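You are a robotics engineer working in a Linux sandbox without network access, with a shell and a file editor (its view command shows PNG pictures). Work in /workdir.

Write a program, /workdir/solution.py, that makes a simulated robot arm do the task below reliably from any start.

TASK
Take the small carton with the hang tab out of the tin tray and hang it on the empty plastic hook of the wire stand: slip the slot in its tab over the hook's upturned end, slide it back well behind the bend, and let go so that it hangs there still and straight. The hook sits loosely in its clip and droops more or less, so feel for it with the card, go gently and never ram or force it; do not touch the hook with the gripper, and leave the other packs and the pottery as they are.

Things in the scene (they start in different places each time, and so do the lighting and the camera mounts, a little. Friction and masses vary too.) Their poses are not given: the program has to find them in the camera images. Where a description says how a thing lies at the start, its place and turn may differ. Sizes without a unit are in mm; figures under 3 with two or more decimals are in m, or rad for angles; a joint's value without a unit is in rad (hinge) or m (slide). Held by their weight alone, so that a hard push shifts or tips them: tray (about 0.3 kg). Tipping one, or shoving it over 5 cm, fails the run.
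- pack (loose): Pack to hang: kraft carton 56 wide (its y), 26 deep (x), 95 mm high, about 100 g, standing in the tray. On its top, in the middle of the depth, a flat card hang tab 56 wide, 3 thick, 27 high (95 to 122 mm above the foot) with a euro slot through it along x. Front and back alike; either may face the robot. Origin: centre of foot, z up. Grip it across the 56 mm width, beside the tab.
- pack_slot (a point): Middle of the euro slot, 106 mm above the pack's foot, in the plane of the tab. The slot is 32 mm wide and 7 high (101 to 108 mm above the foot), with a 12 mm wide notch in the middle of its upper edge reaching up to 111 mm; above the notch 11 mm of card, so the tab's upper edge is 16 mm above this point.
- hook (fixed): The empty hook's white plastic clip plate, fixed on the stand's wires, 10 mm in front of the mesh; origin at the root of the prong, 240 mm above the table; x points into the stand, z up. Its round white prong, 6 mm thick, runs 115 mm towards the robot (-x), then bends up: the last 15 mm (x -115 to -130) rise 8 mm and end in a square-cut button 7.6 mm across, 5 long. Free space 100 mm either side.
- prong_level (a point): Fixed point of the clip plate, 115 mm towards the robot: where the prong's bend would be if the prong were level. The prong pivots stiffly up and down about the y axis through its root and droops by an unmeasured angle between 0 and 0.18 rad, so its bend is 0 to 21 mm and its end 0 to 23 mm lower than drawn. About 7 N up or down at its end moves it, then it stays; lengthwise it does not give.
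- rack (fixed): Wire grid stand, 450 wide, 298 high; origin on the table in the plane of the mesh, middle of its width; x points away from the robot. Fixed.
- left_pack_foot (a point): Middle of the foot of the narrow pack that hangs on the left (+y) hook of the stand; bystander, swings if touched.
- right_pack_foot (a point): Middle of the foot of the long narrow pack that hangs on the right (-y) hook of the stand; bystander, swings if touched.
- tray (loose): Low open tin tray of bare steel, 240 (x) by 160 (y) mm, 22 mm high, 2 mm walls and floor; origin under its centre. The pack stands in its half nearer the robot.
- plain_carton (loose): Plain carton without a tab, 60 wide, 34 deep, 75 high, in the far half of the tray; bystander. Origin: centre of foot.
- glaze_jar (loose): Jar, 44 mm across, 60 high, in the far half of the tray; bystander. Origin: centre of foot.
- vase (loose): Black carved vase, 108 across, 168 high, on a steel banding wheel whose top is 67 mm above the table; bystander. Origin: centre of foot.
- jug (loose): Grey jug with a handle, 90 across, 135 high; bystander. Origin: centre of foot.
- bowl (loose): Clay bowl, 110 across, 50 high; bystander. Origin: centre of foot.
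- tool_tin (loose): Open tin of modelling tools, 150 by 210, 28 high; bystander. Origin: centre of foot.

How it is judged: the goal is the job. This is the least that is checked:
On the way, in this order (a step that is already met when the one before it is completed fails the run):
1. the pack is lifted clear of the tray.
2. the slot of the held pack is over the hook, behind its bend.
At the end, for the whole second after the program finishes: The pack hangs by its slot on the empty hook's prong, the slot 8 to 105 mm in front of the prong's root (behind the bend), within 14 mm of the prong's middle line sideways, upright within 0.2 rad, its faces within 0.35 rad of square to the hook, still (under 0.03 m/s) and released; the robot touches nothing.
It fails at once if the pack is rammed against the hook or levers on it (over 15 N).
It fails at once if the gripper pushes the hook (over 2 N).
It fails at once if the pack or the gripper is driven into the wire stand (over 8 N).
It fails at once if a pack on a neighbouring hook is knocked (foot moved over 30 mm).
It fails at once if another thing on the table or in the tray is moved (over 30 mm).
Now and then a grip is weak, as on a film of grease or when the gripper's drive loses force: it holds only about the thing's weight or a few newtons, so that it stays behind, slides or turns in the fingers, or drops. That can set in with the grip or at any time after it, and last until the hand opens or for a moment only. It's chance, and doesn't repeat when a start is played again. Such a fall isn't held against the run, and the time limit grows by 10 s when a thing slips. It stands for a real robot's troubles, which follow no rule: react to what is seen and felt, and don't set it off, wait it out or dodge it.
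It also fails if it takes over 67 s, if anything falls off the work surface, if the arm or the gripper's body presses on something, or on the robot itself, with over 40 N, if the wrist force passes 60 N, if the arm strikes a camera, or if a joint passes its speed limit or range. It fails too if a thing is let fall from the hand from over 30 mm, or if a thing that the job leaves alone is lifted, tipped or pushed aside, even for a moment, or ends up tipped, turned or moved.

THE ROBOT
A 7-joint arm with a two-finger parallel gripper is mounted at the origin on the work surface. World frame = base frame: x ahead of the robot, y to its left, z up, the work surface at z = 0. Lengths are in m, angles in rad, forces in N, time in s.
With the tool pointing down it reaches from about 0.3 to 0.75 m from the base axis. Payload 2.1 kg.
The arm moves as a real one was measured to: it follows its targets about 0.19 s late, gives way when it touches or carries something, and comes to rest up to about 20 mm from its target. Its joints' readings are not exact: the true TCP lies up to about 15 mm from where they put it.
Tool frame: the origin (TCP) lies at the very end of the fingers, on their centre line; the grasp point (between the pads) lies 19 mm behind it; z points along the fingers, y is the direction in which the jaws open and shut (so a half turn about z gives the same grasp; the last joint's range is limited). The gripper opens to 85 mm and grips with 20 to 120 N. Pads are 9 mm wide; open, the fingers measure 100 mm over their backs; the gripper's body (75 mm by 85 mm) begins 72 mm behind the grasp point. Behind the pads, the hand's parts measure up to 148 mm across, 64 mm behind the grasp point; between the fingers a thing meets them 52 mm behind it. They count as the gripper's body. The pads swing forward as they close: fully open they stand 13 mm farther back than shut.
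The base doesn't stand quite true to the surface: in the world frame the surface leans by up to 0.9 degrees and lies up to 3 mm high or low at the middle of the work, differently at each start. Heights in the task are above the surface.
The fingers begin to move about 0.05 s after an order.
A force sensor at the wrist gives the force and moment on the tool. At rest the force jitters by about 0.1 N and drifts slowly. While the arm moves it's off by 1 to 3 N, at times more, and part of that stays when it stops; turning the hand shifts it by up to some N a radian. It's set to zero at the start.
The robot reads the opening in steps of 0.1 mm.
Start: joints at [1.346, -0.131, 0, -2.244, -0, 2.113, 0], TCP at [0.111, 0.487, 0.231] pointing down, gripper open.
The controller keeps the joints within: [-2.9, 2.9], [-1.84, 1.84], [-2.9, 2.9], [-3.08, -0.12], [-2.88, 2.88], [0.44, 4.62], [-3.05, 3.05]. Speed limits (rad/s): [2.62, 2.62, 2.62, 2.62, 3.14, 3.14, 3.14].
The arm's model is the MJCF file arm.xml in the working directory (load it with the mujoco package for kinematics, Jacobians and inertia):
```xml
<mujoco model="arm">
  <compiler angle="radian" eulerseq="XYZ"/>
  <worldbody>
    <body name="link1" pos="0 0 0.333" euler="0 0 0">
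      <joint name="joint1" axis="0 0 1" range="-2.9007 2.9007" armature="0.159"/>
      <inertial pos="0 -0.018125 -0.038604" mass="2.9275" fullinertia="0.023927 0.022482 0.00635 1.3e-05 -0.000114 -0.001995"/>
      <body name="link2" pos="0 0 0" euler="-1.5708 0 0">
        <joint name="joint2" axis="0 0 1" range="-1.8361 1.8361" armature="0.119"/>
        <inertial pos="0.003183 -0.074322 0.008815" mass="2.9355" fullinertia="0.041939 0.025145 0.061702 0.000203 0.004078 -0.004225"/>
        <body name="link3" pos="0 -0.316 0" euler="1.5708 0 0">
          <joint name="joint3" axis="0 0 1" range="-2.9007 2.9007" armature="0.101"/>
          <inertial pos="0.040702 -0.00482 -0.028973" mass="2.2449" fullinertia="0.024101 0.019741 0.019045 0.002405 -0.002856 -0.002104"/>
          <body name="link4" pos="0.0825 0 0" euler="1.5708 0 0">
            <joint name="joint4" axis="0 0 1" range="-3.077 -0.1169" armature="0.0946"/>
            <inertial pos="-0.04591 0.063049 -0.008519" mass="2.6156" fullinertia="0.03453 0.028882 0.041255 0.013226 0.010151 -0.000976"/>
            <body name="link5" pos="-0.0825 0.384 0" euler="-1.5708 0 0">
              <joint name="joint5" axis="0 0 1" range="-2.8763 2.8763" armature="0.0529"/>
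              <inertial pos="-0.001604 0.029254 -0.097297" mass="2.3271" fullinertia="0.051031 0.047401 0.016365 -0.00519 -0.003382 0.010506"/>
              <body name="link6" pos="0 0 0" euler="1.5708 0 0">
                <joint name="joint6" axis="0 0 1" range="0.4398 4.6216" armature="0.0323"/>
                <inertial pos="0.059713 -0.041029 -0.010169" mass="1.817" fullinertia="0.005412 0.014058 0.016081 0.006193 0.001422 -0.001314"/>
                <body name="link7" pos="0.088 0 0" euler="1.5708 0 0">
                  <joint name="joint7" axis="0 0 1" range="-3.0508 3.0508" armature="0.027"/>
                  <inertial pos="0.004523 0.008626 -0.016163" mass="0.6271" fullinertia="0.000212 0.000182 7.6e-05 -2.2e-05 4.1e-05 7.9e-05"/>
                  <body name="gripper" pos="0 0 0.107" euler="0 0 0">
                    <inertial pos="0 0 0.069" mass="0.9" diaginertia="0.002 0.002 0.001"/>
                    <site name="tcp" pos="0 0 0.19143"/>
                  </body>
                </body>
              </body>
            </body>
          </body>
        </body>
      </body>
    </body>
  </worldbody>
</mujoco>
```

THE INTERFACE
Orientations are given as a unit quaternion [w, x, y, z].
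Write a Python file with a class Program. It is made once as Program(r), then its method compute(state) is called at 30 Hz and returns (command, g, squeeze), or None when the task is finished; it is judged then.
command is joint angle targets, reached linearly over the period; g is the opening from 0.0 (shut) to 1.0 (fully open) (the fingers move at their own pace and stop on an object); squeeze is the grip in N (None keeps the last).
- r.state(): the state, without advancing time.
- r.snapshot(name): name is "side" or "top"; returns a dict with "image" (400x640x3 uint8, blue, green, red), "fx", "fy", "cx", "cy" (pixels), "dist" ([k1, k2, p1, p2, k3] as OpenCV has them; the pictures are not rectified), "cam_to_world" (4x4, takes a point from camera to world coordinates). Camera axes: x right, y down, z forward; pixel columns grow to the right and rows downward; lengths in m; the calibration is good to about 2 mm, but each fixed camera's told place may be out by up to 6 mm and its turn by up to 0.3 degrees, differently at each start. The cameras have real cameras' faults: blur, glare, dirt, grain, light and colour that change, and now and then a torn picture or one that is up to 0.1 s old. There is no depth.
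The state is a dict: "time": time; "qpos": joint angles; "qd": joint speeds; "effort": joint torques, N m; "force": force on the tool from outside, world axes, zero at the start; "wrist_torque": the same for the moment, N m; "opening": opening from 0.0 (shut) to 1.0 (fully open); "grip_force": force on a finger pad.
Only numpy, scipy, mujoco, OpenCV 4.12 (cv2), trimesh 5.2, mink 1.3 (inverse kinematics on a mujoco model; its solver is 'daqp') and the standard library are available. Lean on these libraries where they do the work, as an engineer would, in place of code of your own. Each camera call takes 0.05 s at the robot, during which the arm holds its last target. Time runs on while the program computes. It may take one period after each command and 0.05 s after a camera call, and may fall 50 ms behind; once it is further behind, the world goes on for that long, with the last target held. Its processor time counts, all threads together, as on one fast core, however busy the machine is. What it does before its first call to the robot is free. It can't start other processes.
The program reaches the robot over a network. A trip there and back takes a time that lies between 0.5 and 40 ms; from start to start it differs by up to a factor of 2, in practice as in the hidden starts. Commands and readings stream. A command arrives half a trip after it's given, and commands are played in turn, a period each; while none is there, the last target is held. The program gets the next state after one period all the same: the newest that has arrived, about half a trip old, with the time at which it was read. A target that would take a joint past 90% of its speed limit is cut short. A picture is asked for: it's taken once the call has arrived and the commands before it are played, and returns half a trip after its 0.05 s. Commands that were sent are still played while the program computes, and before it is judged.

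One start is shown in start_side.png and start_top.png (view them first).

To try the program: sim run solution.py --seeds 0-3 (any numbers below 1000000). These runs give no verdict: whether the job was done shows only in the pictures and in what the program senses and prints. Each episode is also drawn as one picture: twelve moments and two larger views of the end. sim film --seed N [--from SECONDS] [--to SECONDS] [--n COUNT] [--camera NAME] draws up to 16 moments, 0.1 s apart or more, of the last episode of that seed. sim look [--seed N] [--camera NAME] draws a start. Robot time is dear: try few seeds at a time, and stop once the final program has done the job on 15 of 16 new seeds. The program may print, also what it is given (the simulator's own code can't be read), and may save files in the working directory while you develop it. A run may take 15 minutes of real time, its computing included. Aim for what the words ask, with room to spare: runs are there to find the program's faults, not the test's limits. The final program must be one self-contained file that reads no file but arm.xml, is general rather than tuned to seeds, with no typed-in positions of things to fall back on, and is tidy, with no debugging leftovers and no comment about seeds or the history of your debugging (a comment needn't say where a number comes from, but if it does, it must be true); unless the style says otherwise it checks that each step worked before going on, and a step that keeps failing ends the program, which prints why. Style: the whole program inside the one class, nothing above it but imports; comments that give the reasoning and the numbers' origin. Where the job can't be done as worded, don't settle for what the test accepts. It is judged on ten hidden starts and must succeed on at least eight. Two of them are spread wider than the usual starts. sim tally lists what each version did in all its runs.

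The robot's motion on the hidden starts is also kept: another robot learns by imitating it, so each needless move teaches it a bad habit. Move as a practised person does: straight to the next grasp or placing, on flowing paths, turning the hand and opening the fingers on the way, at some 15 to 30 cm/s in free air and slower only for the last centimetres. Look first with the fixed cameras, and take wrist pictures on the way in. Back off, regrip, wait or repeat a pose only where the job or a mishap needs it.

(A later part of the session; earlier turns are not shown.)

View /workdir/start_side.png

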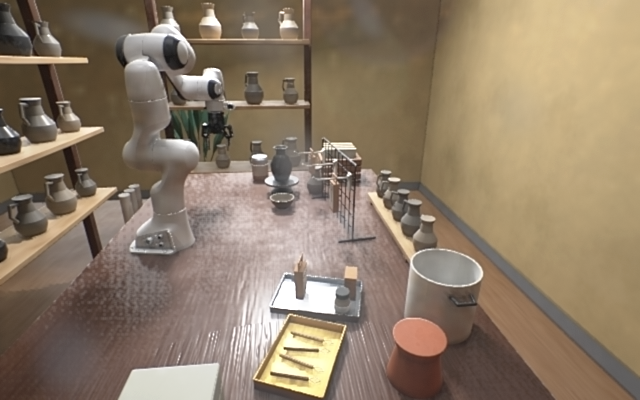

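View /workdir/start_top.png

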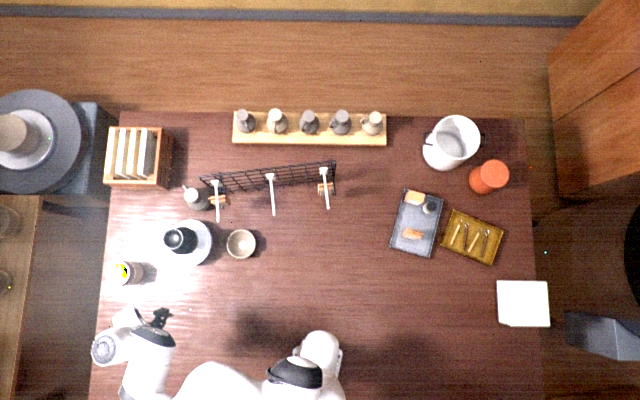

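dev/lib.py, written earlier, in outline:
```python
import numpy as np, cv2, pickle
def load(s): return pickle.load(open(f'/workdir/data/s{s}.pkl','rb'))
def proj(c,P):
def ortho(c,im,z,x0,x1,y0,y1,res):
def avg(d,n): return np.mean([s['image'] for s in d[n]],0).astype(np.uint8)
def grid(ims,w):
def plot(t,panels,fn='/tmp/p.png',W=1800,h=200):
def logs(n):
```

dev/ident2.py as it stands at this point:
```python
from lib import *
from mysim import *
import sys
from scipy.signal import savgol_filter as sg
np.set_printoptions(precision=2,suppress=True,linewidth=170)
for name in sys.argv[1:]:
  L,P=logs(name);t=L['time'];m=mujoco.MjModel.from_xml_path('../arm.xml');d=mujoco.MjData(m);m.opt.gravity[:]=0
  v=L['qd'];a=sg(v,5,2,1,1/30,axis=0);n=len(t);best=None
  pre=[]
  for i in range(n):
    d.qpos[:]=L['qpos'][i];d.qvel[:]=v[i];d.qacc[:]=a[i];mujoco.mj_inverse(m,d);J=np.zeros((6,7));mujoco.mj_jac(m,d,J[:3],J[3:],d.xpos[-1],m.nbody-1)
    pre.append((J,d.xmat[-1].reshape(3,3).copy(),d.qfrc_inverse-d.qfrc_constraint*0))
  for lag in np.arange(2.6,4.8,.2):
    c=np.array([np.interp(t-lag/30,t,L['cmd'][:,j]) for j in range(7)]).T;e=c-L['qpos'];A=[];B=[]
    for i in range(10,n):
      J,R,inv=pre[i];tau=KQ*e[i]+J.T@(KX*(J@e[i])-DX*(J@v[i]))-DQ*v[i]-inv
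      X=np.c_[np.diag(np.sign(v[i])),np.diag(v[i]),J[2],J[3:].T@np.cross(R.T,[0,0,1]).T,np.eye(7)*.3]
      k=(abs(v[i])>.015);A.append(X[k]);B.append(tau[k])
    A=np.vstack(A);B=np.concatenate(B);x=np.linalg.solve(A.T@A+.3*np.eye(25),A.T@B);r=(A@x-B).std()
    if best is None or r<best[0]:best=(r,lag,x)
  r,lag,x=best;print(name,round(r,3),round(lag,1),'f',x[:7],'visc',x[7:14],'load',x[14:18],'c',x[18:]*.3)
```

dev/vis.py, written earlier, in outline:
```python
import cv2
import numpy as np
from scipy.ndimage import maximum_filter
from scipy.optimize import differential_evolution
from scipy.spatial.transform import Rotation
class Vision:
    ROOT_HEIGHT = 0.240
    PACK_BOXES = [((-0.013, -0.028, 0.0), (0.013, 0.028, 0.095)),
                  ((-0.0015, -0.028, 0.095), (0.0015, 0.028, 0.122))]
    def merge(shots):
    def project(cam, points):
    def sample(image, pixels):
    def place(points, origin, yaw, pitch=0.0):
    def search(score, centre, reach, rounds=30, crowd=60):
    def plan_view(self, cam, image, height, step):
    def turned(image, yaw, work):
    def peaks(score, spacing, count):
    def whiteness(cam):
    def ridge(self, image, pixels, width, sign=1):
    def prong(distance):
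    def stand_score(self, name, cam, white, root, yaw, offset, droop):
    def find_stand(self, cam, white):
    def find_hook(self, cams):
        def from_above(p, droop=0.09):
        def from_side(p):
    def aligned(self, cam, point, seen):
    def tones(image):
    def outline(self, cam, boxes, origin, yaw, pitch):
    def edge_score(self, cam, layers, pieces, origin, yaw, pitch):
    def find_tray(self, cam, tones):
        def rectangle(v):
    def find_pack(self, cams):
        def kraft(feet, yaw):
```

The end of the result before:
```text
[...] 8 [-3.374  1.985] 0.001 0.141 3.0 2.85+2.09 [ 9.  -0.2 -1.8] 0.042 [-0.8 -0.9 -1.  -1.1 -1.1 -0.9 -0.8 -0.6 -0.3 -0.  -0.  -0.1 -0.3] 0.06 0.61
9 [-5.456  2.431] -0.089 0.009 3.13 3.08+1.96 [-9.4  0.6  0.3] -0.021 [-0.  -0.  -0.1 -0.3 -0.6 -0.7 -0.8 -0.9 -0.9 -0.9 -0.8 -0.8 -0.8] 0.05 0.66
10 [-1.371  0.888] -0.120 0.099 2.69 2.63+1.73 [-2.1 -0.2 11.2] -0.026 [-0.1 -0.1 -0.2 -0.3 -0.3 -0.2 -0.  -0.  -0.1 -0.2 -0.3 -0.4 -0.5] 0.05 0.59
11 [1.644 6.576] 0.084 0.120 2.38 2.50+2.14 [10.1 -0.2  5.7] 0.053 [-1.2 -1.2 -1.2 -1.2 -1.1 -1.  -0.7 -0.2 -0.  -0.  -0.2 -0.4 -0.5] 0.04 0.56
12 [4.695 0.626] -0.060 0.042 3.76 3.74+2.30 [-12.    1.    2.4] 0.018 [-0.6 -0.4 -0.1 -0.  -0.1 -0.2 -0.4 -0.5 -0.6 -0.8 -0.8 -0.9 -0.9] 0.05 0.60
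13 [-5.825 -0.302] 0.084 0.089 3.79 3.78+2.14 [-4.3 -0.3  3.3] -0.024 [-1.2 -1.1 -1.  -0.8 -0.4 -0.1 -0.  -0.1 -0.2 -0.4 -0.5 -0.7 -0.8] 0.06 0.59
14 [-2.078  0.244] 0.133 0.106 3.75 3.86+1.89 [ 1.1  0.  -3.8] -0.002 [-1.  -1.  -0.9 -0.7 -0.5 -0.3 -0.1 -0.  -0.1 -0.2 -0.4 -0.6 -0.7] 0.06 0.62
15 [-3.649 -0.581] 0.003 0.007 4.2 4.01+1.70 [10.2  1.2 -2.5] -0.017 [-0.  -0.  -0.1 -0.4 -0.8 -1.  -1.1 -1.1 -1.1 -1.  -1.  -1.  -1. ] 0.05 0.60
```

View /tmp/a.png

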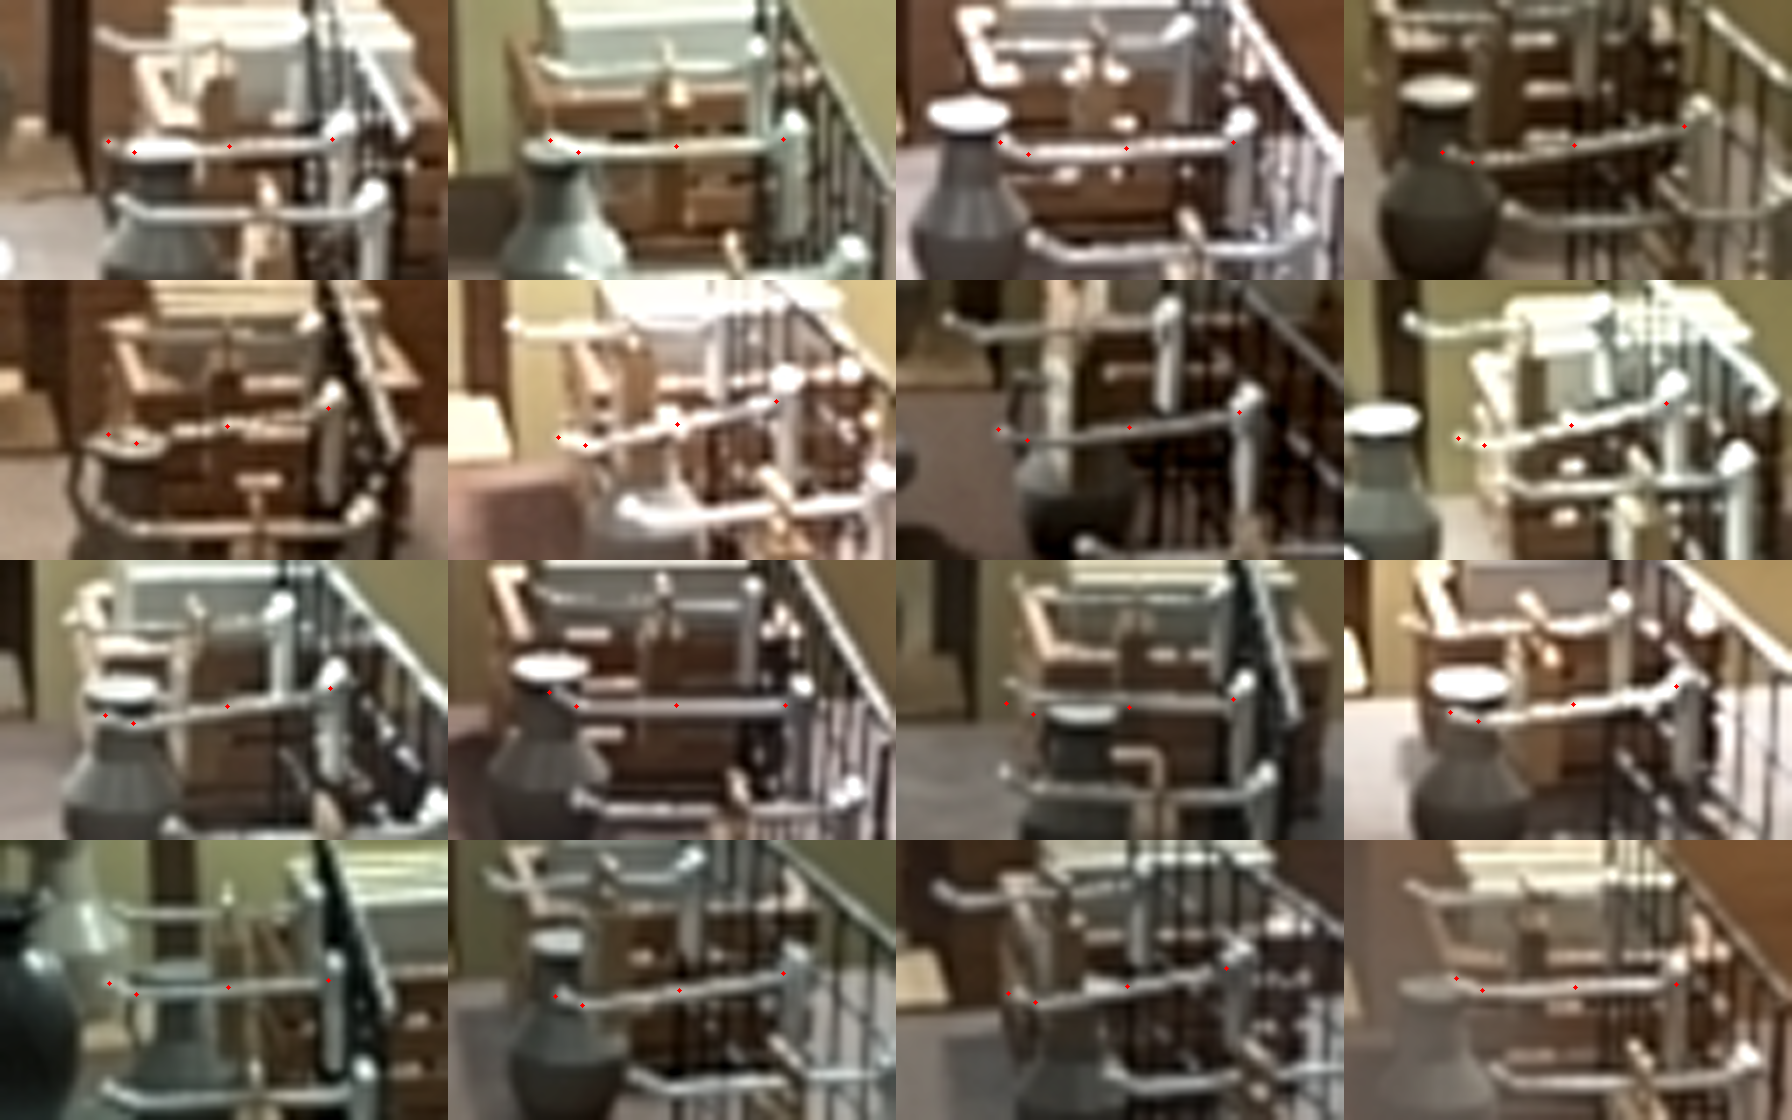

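```bash
cd /workdir/dev; cat > mot.py <<'E'
import mink, mujoco
from collections import deque
from scipy.interpolate import BPoly


class Motion(Vision):
    DT = 1 / 30
    KP_JOINT = np.array([40.0, 30, 50, 25, 35, 25, 10])
    KP_TOOL = np.array([400.0, 400, 400, 15, 15, 15])
    KD_JOINT = np.array([5.4, 7.6, 6.2, 6.4, 3.6, 2.5, 1.3])
    KD_TOOL = np.array([37.0, 37, 37, 2, 2, 2])
    FRICTION = np.array([0.8, 0.65, 0.8, 0.75, 0.8, 0.62, 0.37])
    TOOL_DOWN = np.diag([1.0, -1, -1])

    def __init__(self, r):
        self.r = r
        self.model = mujoco.MjModel.from_xml_path("arm.xml")
        self.data = mujoco.MjData(self.model)
        self.arm = mink.Configuration(self.model)
        self.tool_task = mink.FrameTask("tcp", "site", position_cost=1.0, orientation_cost=0.3)
        self.posture_task = mink.PostureTask(self.model, cost=[0, 0, 0.004, 0, 0.002, 0, 0])
        self.posture_task.set_target(np.zeros(7))
        self.limits = [mink.ConfigurationLimit(self.model, min_distance_from_limits=0.06)]
        self.state = r.state()
        self.arm.update(self.state["qpos"])
        self.planned = deque([self.arm.q] * 4, maxlen=4)
        self.bias = np.zeros(7)
        self.goal = self.hand()
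        self.opening, self.squeeze = 1.0, 80.0
        self.steps = self.job()

    def compute(self, state):
        self.state = state
        try:
            next(self.steps)
        except StopIteration:
            return None
        except RuntimeError as reason:
            print("Stopped:", reason)
            return None
        return self.servo(), self.opening, self.squeeze

    @staticmethod
    def axes(yaw, pitch=0.0):
        return Rotation.from_euler("ZY", [yaw, pitch]).as_matrix()

    def hand(self):
        self.data.qpos[:] = self.state["qpos"]
        mujoco.mj_kinematics(self.model, self.data)
        axes = self.data.site("tcp").xmat.reshape(3, 3) @ self.TOOL_DOWN
        yaw, pitch = np.arctan2(-axes[0, 1], axes[1, 1]), np.arctan2(-axes[2, 0], axes[2, 2])
        return np.r_[self.data.site("tcp").xpos + 0.019 * axes[:, 2], yaw, pitch]

    def solve(self, arm, pose, rounds=2):
        axes = self.axes(*pose[3:])
        self.tool_task.set_target(mink.SE3.from_rotation_and_translation(
            mink.SO3.from_matrix(axes @ self.TOOL_DOWN), pose[:3] - 0.019 * axes[:, 2]))
        for _ in range(rounds):
            self.posture_task.set_target(arm.q * 0.99)
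            arm.integrate_inplace(mink.solve_ik(arm, [self.tool_task, self.posture_task], 1.0, "daqp", 1e-5, limits=self.limits), 1.0)
        return arm.q

    def servo(self):
        q, past = self.solve(self.arm, self.goal), self.planned
        speed = (q - past[-1]) / self.DT
        push = np.clip((q - 2 * past[-1] + past[-2]) / self.DT ** 2, -3, 3)
        error = 0.6 * past[-3] + 0.4 * past[-4] - self.state["qpos"]
        past.append(q)
        data, jac, torque = self.data, np.zeros((6, 7)), np.zeros(7)
        data.qpos[:] = q
        mujoco.mj_forward(self.model, data)
        mujoco.mj_mulM(self.model, data, torque, push)
        flange = data.body("gripper")
        mujoco.mj_jacBody(self.model, data, jac[:3], jac[3:], flange.id)
        stiffness = np.diag(self.KP_JOINT) + jac.T * self.KP_TOOL @ jac
        damping = np.diag(self.KD_JOINT) + jac.T * self.KD_TOOL @ jac
        self.bias = np.clip(self.bias + 1.5 * self.DT * stiffness @ error, -1.5 * self.FRICTION, 1.5 * self.FRICTION)
        load = np.r_[0, 0, 3.6, np.cross(flange.xmat.reshape(3, 3)[:, 2], [0, 0, 0.4])]
        torque += damping @ speed + jac.T @ load + self.bias + 0.9 * self.FRICTION * np.clip((speed + 4 * error) / 0.008, -1, 1)
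        return q + 0.4 * error + np.linalg.solve(stiffness, torque)

    def glide(self, poses, speed, ramp=0.7, polar=False):
        knots = np.array([self.goal, *poses])
        if polar:
            knots[:, :2] = np.c_[np.hypot(knots[:, 0], knots[:, 1]), np.arctan2(knots[:, 1], knots[:, 0])]
        path = BPoly(knots[:, None], [0, 1])
        def at(u):
            p = path(u)
            if polar:
                p[:, :2] = np.c_[p[:, 0] * np.cos(p[:, 1]), p[:, 0] * np.sin(p[:, 1])]
            return p
        u = np.linspace(0, 1, 1000)
        arc = np.r_[0, np.cumsum(np.linalg.norm(np.diff(at(u), axis=0) * [1, 1, 1, 0.2, 0.2], axis=1) + 1e-9)]
        pace = np.convolve(np.ones(max(1, round(arc[-1] / speed / self.DT))), np.hanning(round(ramp / self.DT) + 2)[1:-1])
        for self.goal in at(np.interp(np.cumsum(pace) / pace.sum() * arc[-1], arc, u)):
            yield

    def pause(self, seconds):
        for _ in range(round(seconds / self.DT)):
            yield

    def look(self, count):
        shots = [[self.r.snapshot(name) for name in ("top", "side")] for _ in range(count)]
        self.state = self.r.state()
        self.planned.extend([self.planned[-1]] * 4)
        return dict(zip(("top", "side"), map(self.merge, zip(*shots))))
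E
cat > devlog.py <<'E'


class Program(Program):
    def __init__(s, r):
        s.log = []; s.pics = []; s.tag = ''; s.notes = {}
        super().__init__(r)
    def look(s, n):
        c = super().look(n)
        s.pics.append(dict(cams={k: dict(v, image=v['image'].astype(np.float16)) for k, v in c.items()}, hand=s.hand(), st=s.state, tag=s.tag))
        return c
    def compute(s, st):
        import pickle, traceback
        try: out = super().compute(st)
        except Exception: traceback.print_exc(); out = None
        if out is None:
            k = '%06d' % int(abs(s.pics[0]['cams']['side']['cam_to_world'][0, 3]) * 1e6); print('KEY', k)
            pickle.dump((s.log, s.pics, s.notes), open('data/k_%s.pkl' % k, 'wb')); return None
        s.log.append(dict(s.state, cmd=out[0], goal=s.goal.copy(), hand=s.hand(), tag=s.tag, ref=s.planned[-1]))
        return out
E
cat > e2.py <<'E'
class Program(Motion):
    def job(s):
        cams=s.look(4)
        foot,yaw,pc=s.find_pack(cams); root,hy,droop,hc=s.find_hook(cams)
        s.notes.update(foot=foot,yaw=yaw,root=root,hy=hy,droop=droop,pc={n:(c['cx'],c['cy']) for n,c in pc.items()},hc={n:(c['cx'],c['cy']) for n,c in hc.items()})
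        tilt=.5
        G=np.r_[foot+[0,0,.072],yaw,-tilt]; back=np.r_[s.axes(yaw,-tilt)[:,2],0,0]
        hover=G+.075*back; a=s.goal.copy()
        mid=np.r_[.36,.15,.42,(a[3:]+G[3:])/2]
        yield from s.glide([a+[0,-.03,.12,0,0],mid,hover+.17*back,hover],.3,polar=True)
        yield from s.pause(.25); s.tag='hover'; s.look(2)
        if not GRASP: return
        yield from s.glide([G],.1,.5)
        yield from s.pause(.15); s.opening=0; s.tag='close'
        yield from s.pause(1); s.look(2); h=s.hand(); print('open',s.state['opening']*85,s.state['grip_force'])
        slot=s.axes(*h[3:]).T@(foot+[0,0,.106]-h[:3]); slot[1]=0; s.notes['slot']=slot
        A=s.axes(hy); tip=s.place(s.prong([.13]),root,hy,-droop)[0,0]
        at=lambda d:np.r_[tip+A@d-s.axes(hy,-tilt)@slot,hy,-tilt]
        rel=A.T@(foot-tip); s.tag='carry'
        yield from s.glide([G+[0,0,.11,0,0],at([min(rel[0],-.1),rel[1],-.02]),at([-.1,-.05,0]),at([-.028,0,-.007])],.28)
        yield from s.pause(.25); s.tag='stand'; s.look(2)
        F=[]
        for i in range(10): F.append(s.state['force']); yield
        F0=np.mean(F,0); s.tag='app'
        for i in range(130):
            f=A.T@(s.state['force']-F0)
            if f[0]<-1: break
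            s.goal=s.goal+np.r_[A[:,0]*.012/30,0,0]; yield
        else: print('no touch'); return
        s.tag='press'; x0=s.goal[:3]@A[:,0]
        for i in range(150):
            f=A.T@(s.state['force']-F0)
            v=[.002*(f[0]+3),0,0 if i<45 else np.clip(.003*(f[2]+3.5),-.005,.005)]
            s.goal=s.goal+np.r_[A@v/30,0,0]; yield
            if s.goal[:3]@A[:,0]>x0+.012: break
        s.look(2)
E
cat > run.sh <<'E'
#!/bin/bash
# run.sh file seeds prefix
cd /workdir; sim run $1 --seeds $2 > /tmp/o.txt; python - <<P
import re,os
t=open('/tmp/o.txt').read()
for b in re.split(r'(?=seed \d+: )',t):
    m=re.search(r'seed (\d+):.*?KEY (\d+)',b,re.S)
    if m: os.rename(f'data/k_{m[2]}.pkl',f'data/$3{m[1]}.pkl')
P
grep -v -e KEY -e '^  printed' /tmp/o.txt | sed 's/(forces smoothed.*limit)//'
E
chmod +x run.sh; sed -i 's/L,P=pickle.load(open(f.\/workdir\/data\/{n}.pkl.,.rb.));/L,P,*N=pickle.load(open(f"\/workdir\/data\/{n}.pkl","rb"));logs.notes=N[0] if N else None;/' lib.py
(cat vis.py mot.py; echo GRASP=True; cat e2.py devlog.py) > cur.py; ./run.sh dev/cur.py 0-3 a
```

```text
seed 0: ran (20.51 s, 0.57 s of it while the program computed)
  peaks : {'wrist_N': 6.26, 'joint_speed': 0.71}
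    open 53.299180327868854 83.79717551372195
seed 1: ran (17.88 s, 0.54 s of it while the program computed)
  peaks : {'wrist_N': 6.41, 'joint_speed': 0.43}
    open 0.0 0.0
    no touch
seed 2: ran (20.27 s, 0.57 s of it while the program computed)
  peaks : {'wrist_N': 7.22, 'joint_speed': 0.78}
    open 53.80679156908665 83.84469238861584
seed 3: ran (20.4 s, 0.58 s of it while the program computed)
  peaks : {'wrist_N': 6.83, 'joint_speed': 0.69}
    open 52.99461358313817 83.70251000461394
seed 0 drawn, picture: /workdir/pics/film_23_0.png
seed 1 drawn, picture: /workdir/pics/film_23_1.png
seed 2 drawn, picture: /workdir/pics/film_23_2.png
seed 3 drawn, picture: /workdir/pics/film_23_3.png
4 run
```

```bash
cd /workdir/dev; cat > pl.py <<'E'
from lib import *
import sys
L,P=logs(sys.argv[1]);t=L['time'];m=(t>float(sys.argv[2]))&(t<float(sys.argv[3]) if len(sys.argv)>3 else True)
print([(str(L['tag'][i]),round(float(t[i]),2)) for i in range(1,len(t)) if L['tag'][i]!=L['tag'][i-1]])
g=np.roll(L['goal'],3,0);h=L['hand'];i0=np.argmax(m)
plot(t[m],[('hand-goal mm',((h-g)[m,:3]*1e3).clip(-10,10)),('hand, goal rel',np.c_[h[m,:3]-g[i0,:3],g[m,:3]-g[i0,:3]]*1e3),('F',L['force'][m]-L['force'][i0:i0+6].mean(0)),('M',L['wrist_torque'][m]-L['wrist_torque'][i0:i0+6].mean(0)),('open mm',L['opening'][m]*85),('grip',L['grip_force'][m])],sys.argv[4] if len(sys.argv)>4 else '/tmp/p.png',h=190)
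E
python pl.py a0 0; python pl.py a0 13.2 99 /tmp/q.png; python ident2.py a0 a1 a2 a3
```

View /tmp/p.png

View /tmp/q.png

View /workdir/pics/film_23_1.png

```text
[('hover', 5.97), ('close', 7.33), ('carry', 8.6), ('stand', 11.93), ('app', 12.27), ('press', 13.93)]
[('hover', 5.97), ('close', 7.33), ('carry', 8.6), ('stand', 11.93), ('app', 12.27), ('press', 13.93)]
a0 0.2 3.4 f [0.8  0.93 0.77 0.86 0.82 0.65 0.35] visc [1.13 1.6  1.23 0.83 0.57 0.21 0.33] load [ 3.92 -0.28 -0.12  1.25] c [-0.11 -0.05 -0.04  0.    0.02  0.21 -0.07]
a1 0.156 3.2 f [1.02 0.91 0.58 0.77 0.82 0.61 0.37] visc [0.57 1.4  1.33 1.14 0.5  0.55 0.3 ] load [ 3.03  0.06 -0.03  0.45] c [-0.   -0.15  0.04  0.15  0.07  0.14 -0.04]
a2 3.162 4.6 f [-2.48  0.88 -1.67  0.69 -0.24  1.11 -0.39] visc [ 9.19  3.33  6.98 -2.03  6.74 -1.33  3.06] load [ 7.64 -1.94  2.14  6.  ] c [ 3.25  1.5  -1.95 -1.49  2.8   0.77  0.01]
a3 0.172 3.2 f [0.95 0.95 0.6  0.88 0.81 0.56 0.34] visc [0.66 1.68 1.29 0.44 0.5  0.13 0.32] load [ 4.5  -0.45 -0.27  1.79] c [-0.04  0.18  0.06 -0.22 -0.09  0.33 -0.13]
```

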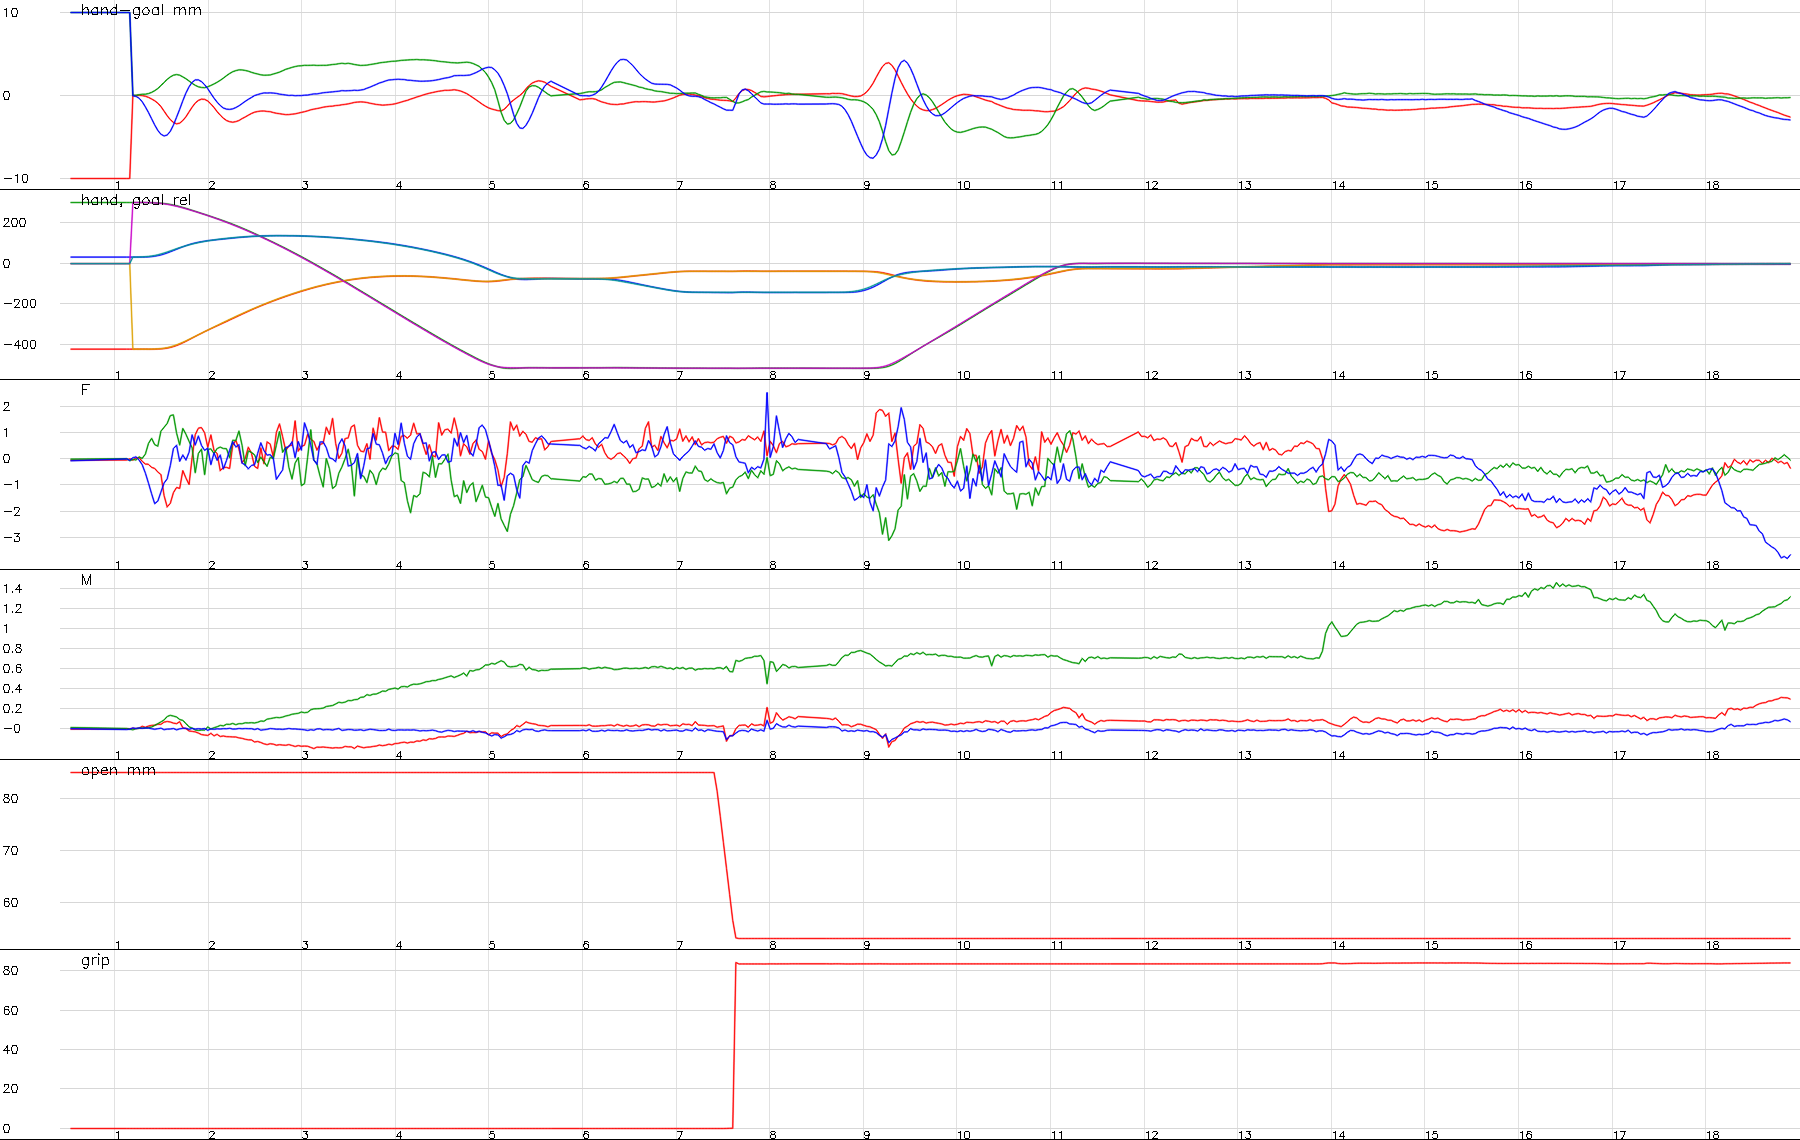

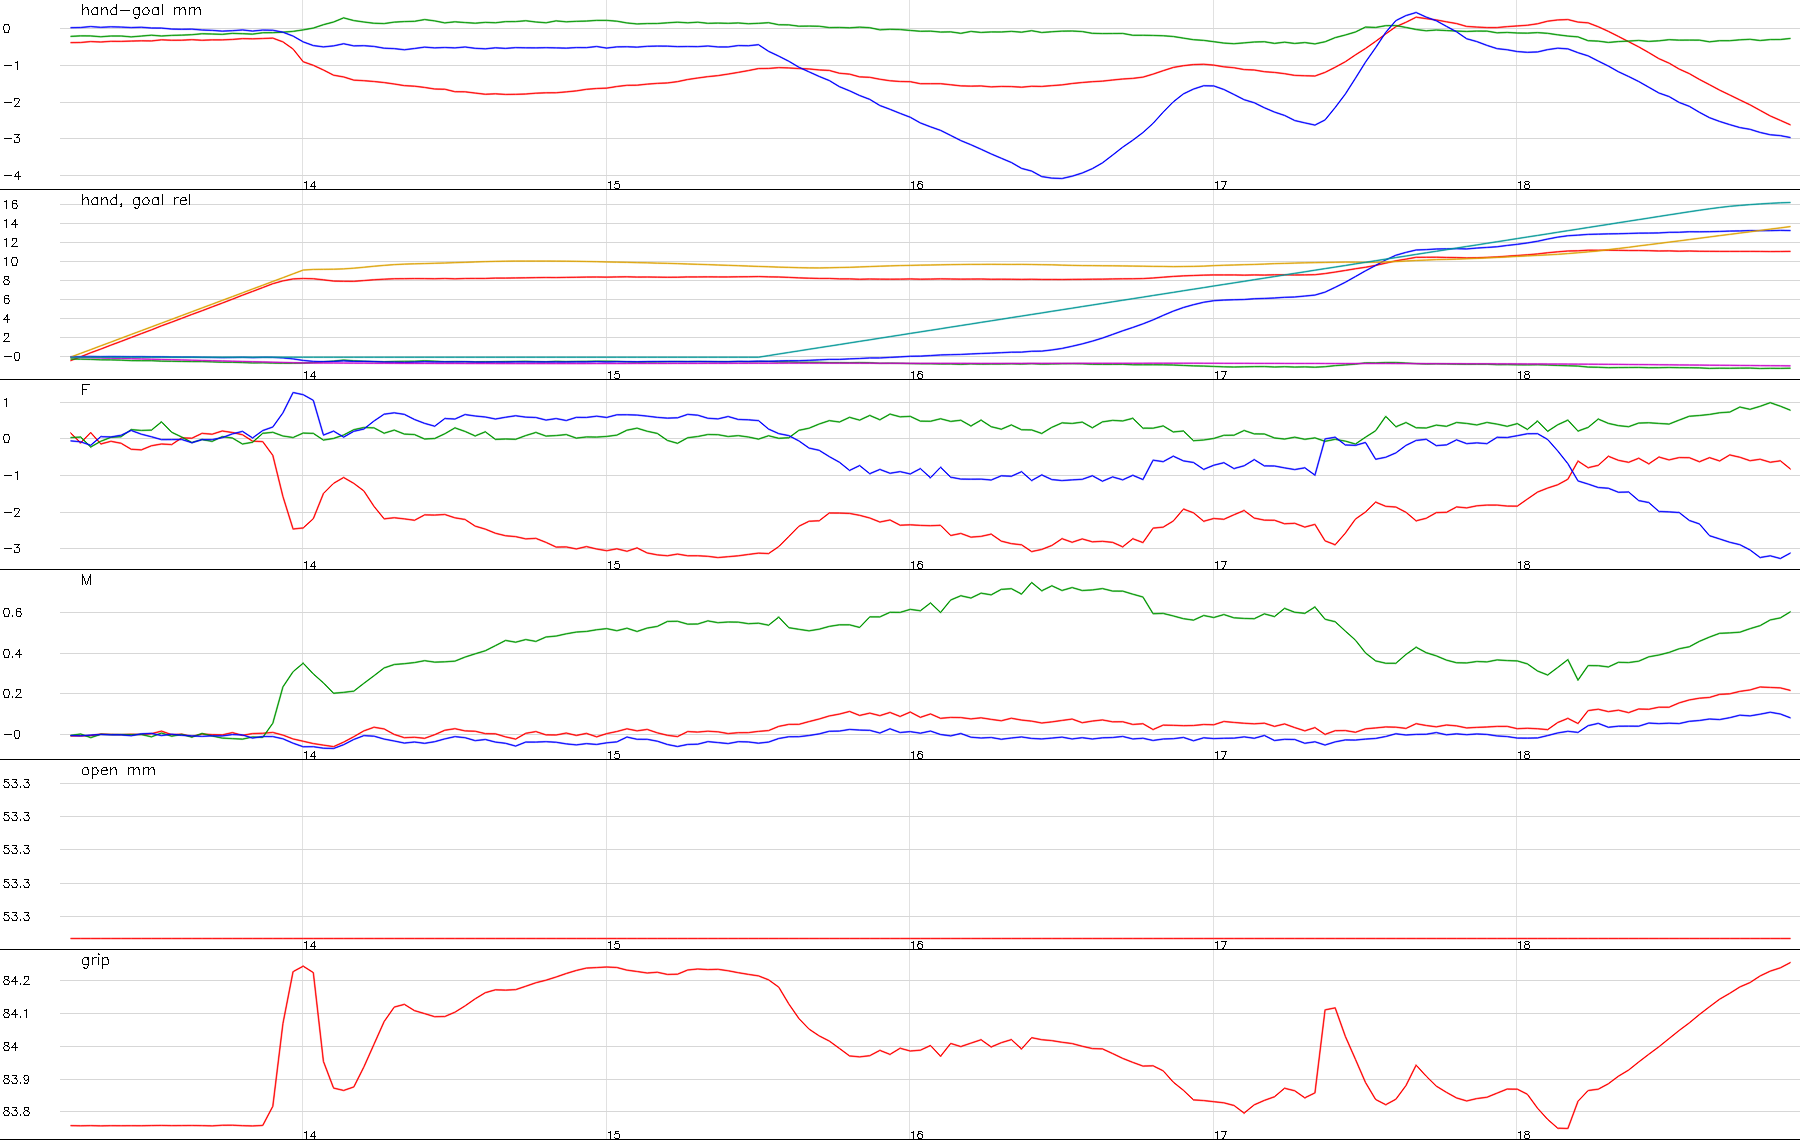

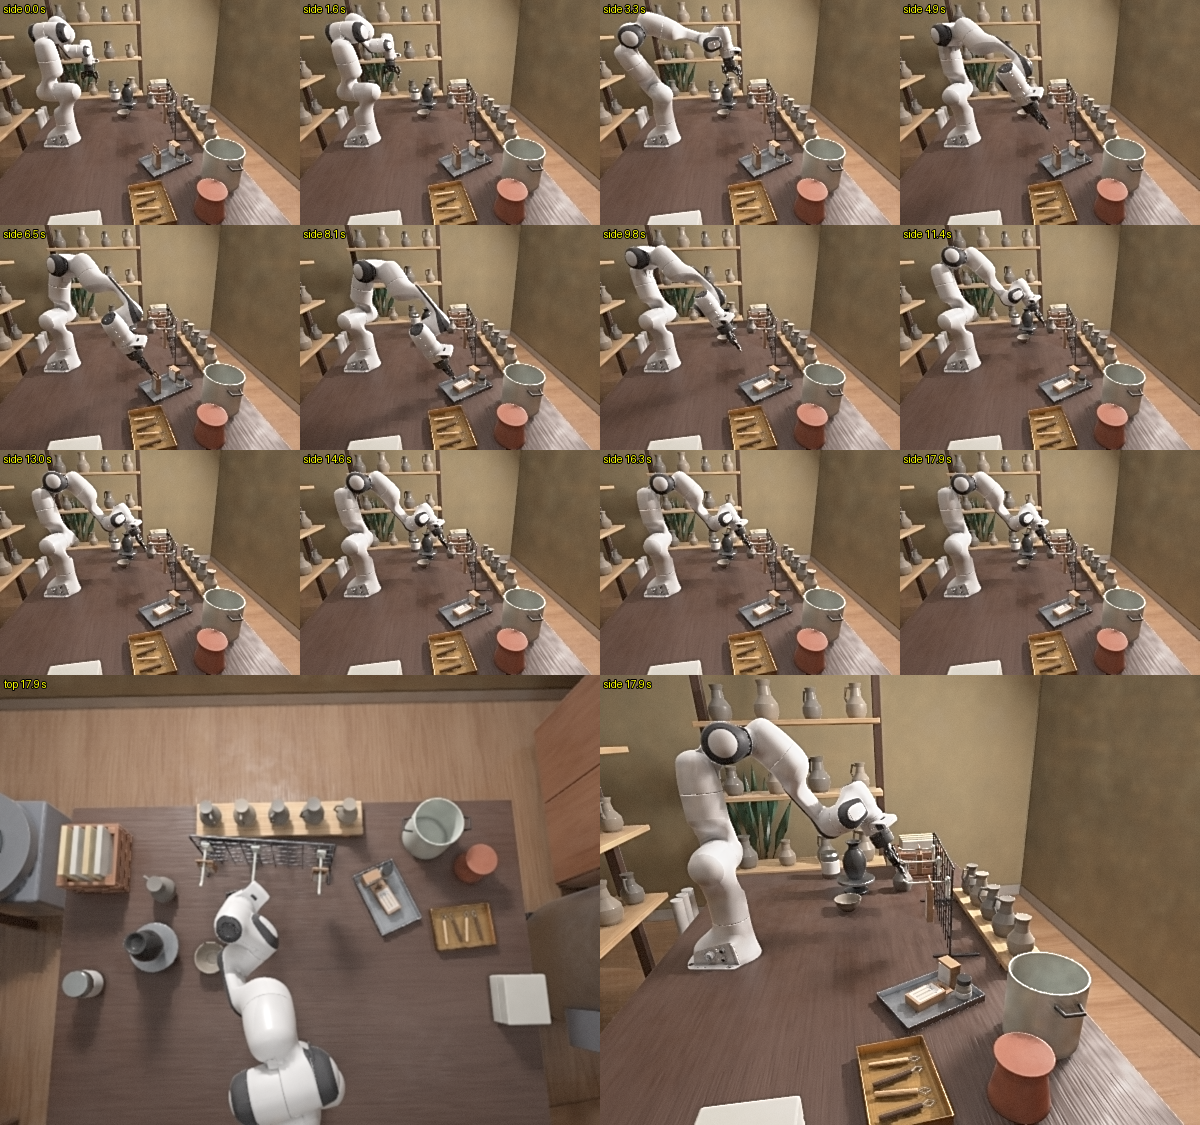

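```bash
cd /workdir/dev; cat > t2.py <<'E'
from lib import *
from vis import *
np.set_printoptions(precision=3,suppress=True,linewidth=170)
V=Vision();o=[]
F=[((-.0045,y-.004,-.007),(.0045,y+.004,.03)) for y in(-.046,.046)]
for k,tag in ((1,'pc'),(3,'hc')):
 for n in('top','side'):
  for s in range(4):
    L,P=logs(f'a{s}');N=logs.notes;p=P[k];c=p['cams'][n];c['image']=c['image'].astype(np.float32);c['cx'],c['cy']=N[tag][n];h=p['hand']
    if k==1: o.append(show(V,c,F,h[:3],h[3],h[4],(35,26),7))
    else: o.append(show(V,c,V.PACK_BOXES,h[:3]-[0,0,.072],h[3],0,(35,26),7))
cv2.imwrite('/tmp/a.png',grid(o,4))
for s in range(4):
    L,P=logs(f'a{s}');print(P[1]['st']['qpos'],P[3]['st']['qpos'],abs(L['qd']).max(0))
L,P=logs('a2');plot(L['time'],[('q',L['qpos']),('cmd-q',L['cmd']-L['qpos']),('eff',L['effort'])],h=300)
E
python t2.py
```

View /tmp/a.png

View /tmp/p.png

```text
[-0.068  0.08  -0.568 -2.441  1.013  2.773 -1.493] [-0.358 -0.208  0.748 -2.604 -0.333  2.886  0.782] [0.506 1.09  0.753 0.899 2.213 0.466 1.784]
[-0.333  0.241 -0.442 -2.19   0.92   2.446 -1.784] [-0.413 -0.207  0.714 -2.601 -0.266  2.896  0.665] [0.483 1.008 0.744 0.975 0.947 0.554 1.365]
[-0.653 -0.213  0.122 -2.883 -0.741  3.184  0.742] [ 0.032 -0.142  0.187 -2.592 -0.454  2.91   0.683] [2.054 1.16  1.818 0.773 2.382 1.203 2.312]
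[-0.028  0.069 -0.574 -2.447  1.006  2.761 -1.513] [-0.149 -0.159  0.246 -2.686  0.115  3.029 -0.057] [0.504 1.032 0.609 0.731 2.159 0.471 1.752]
```

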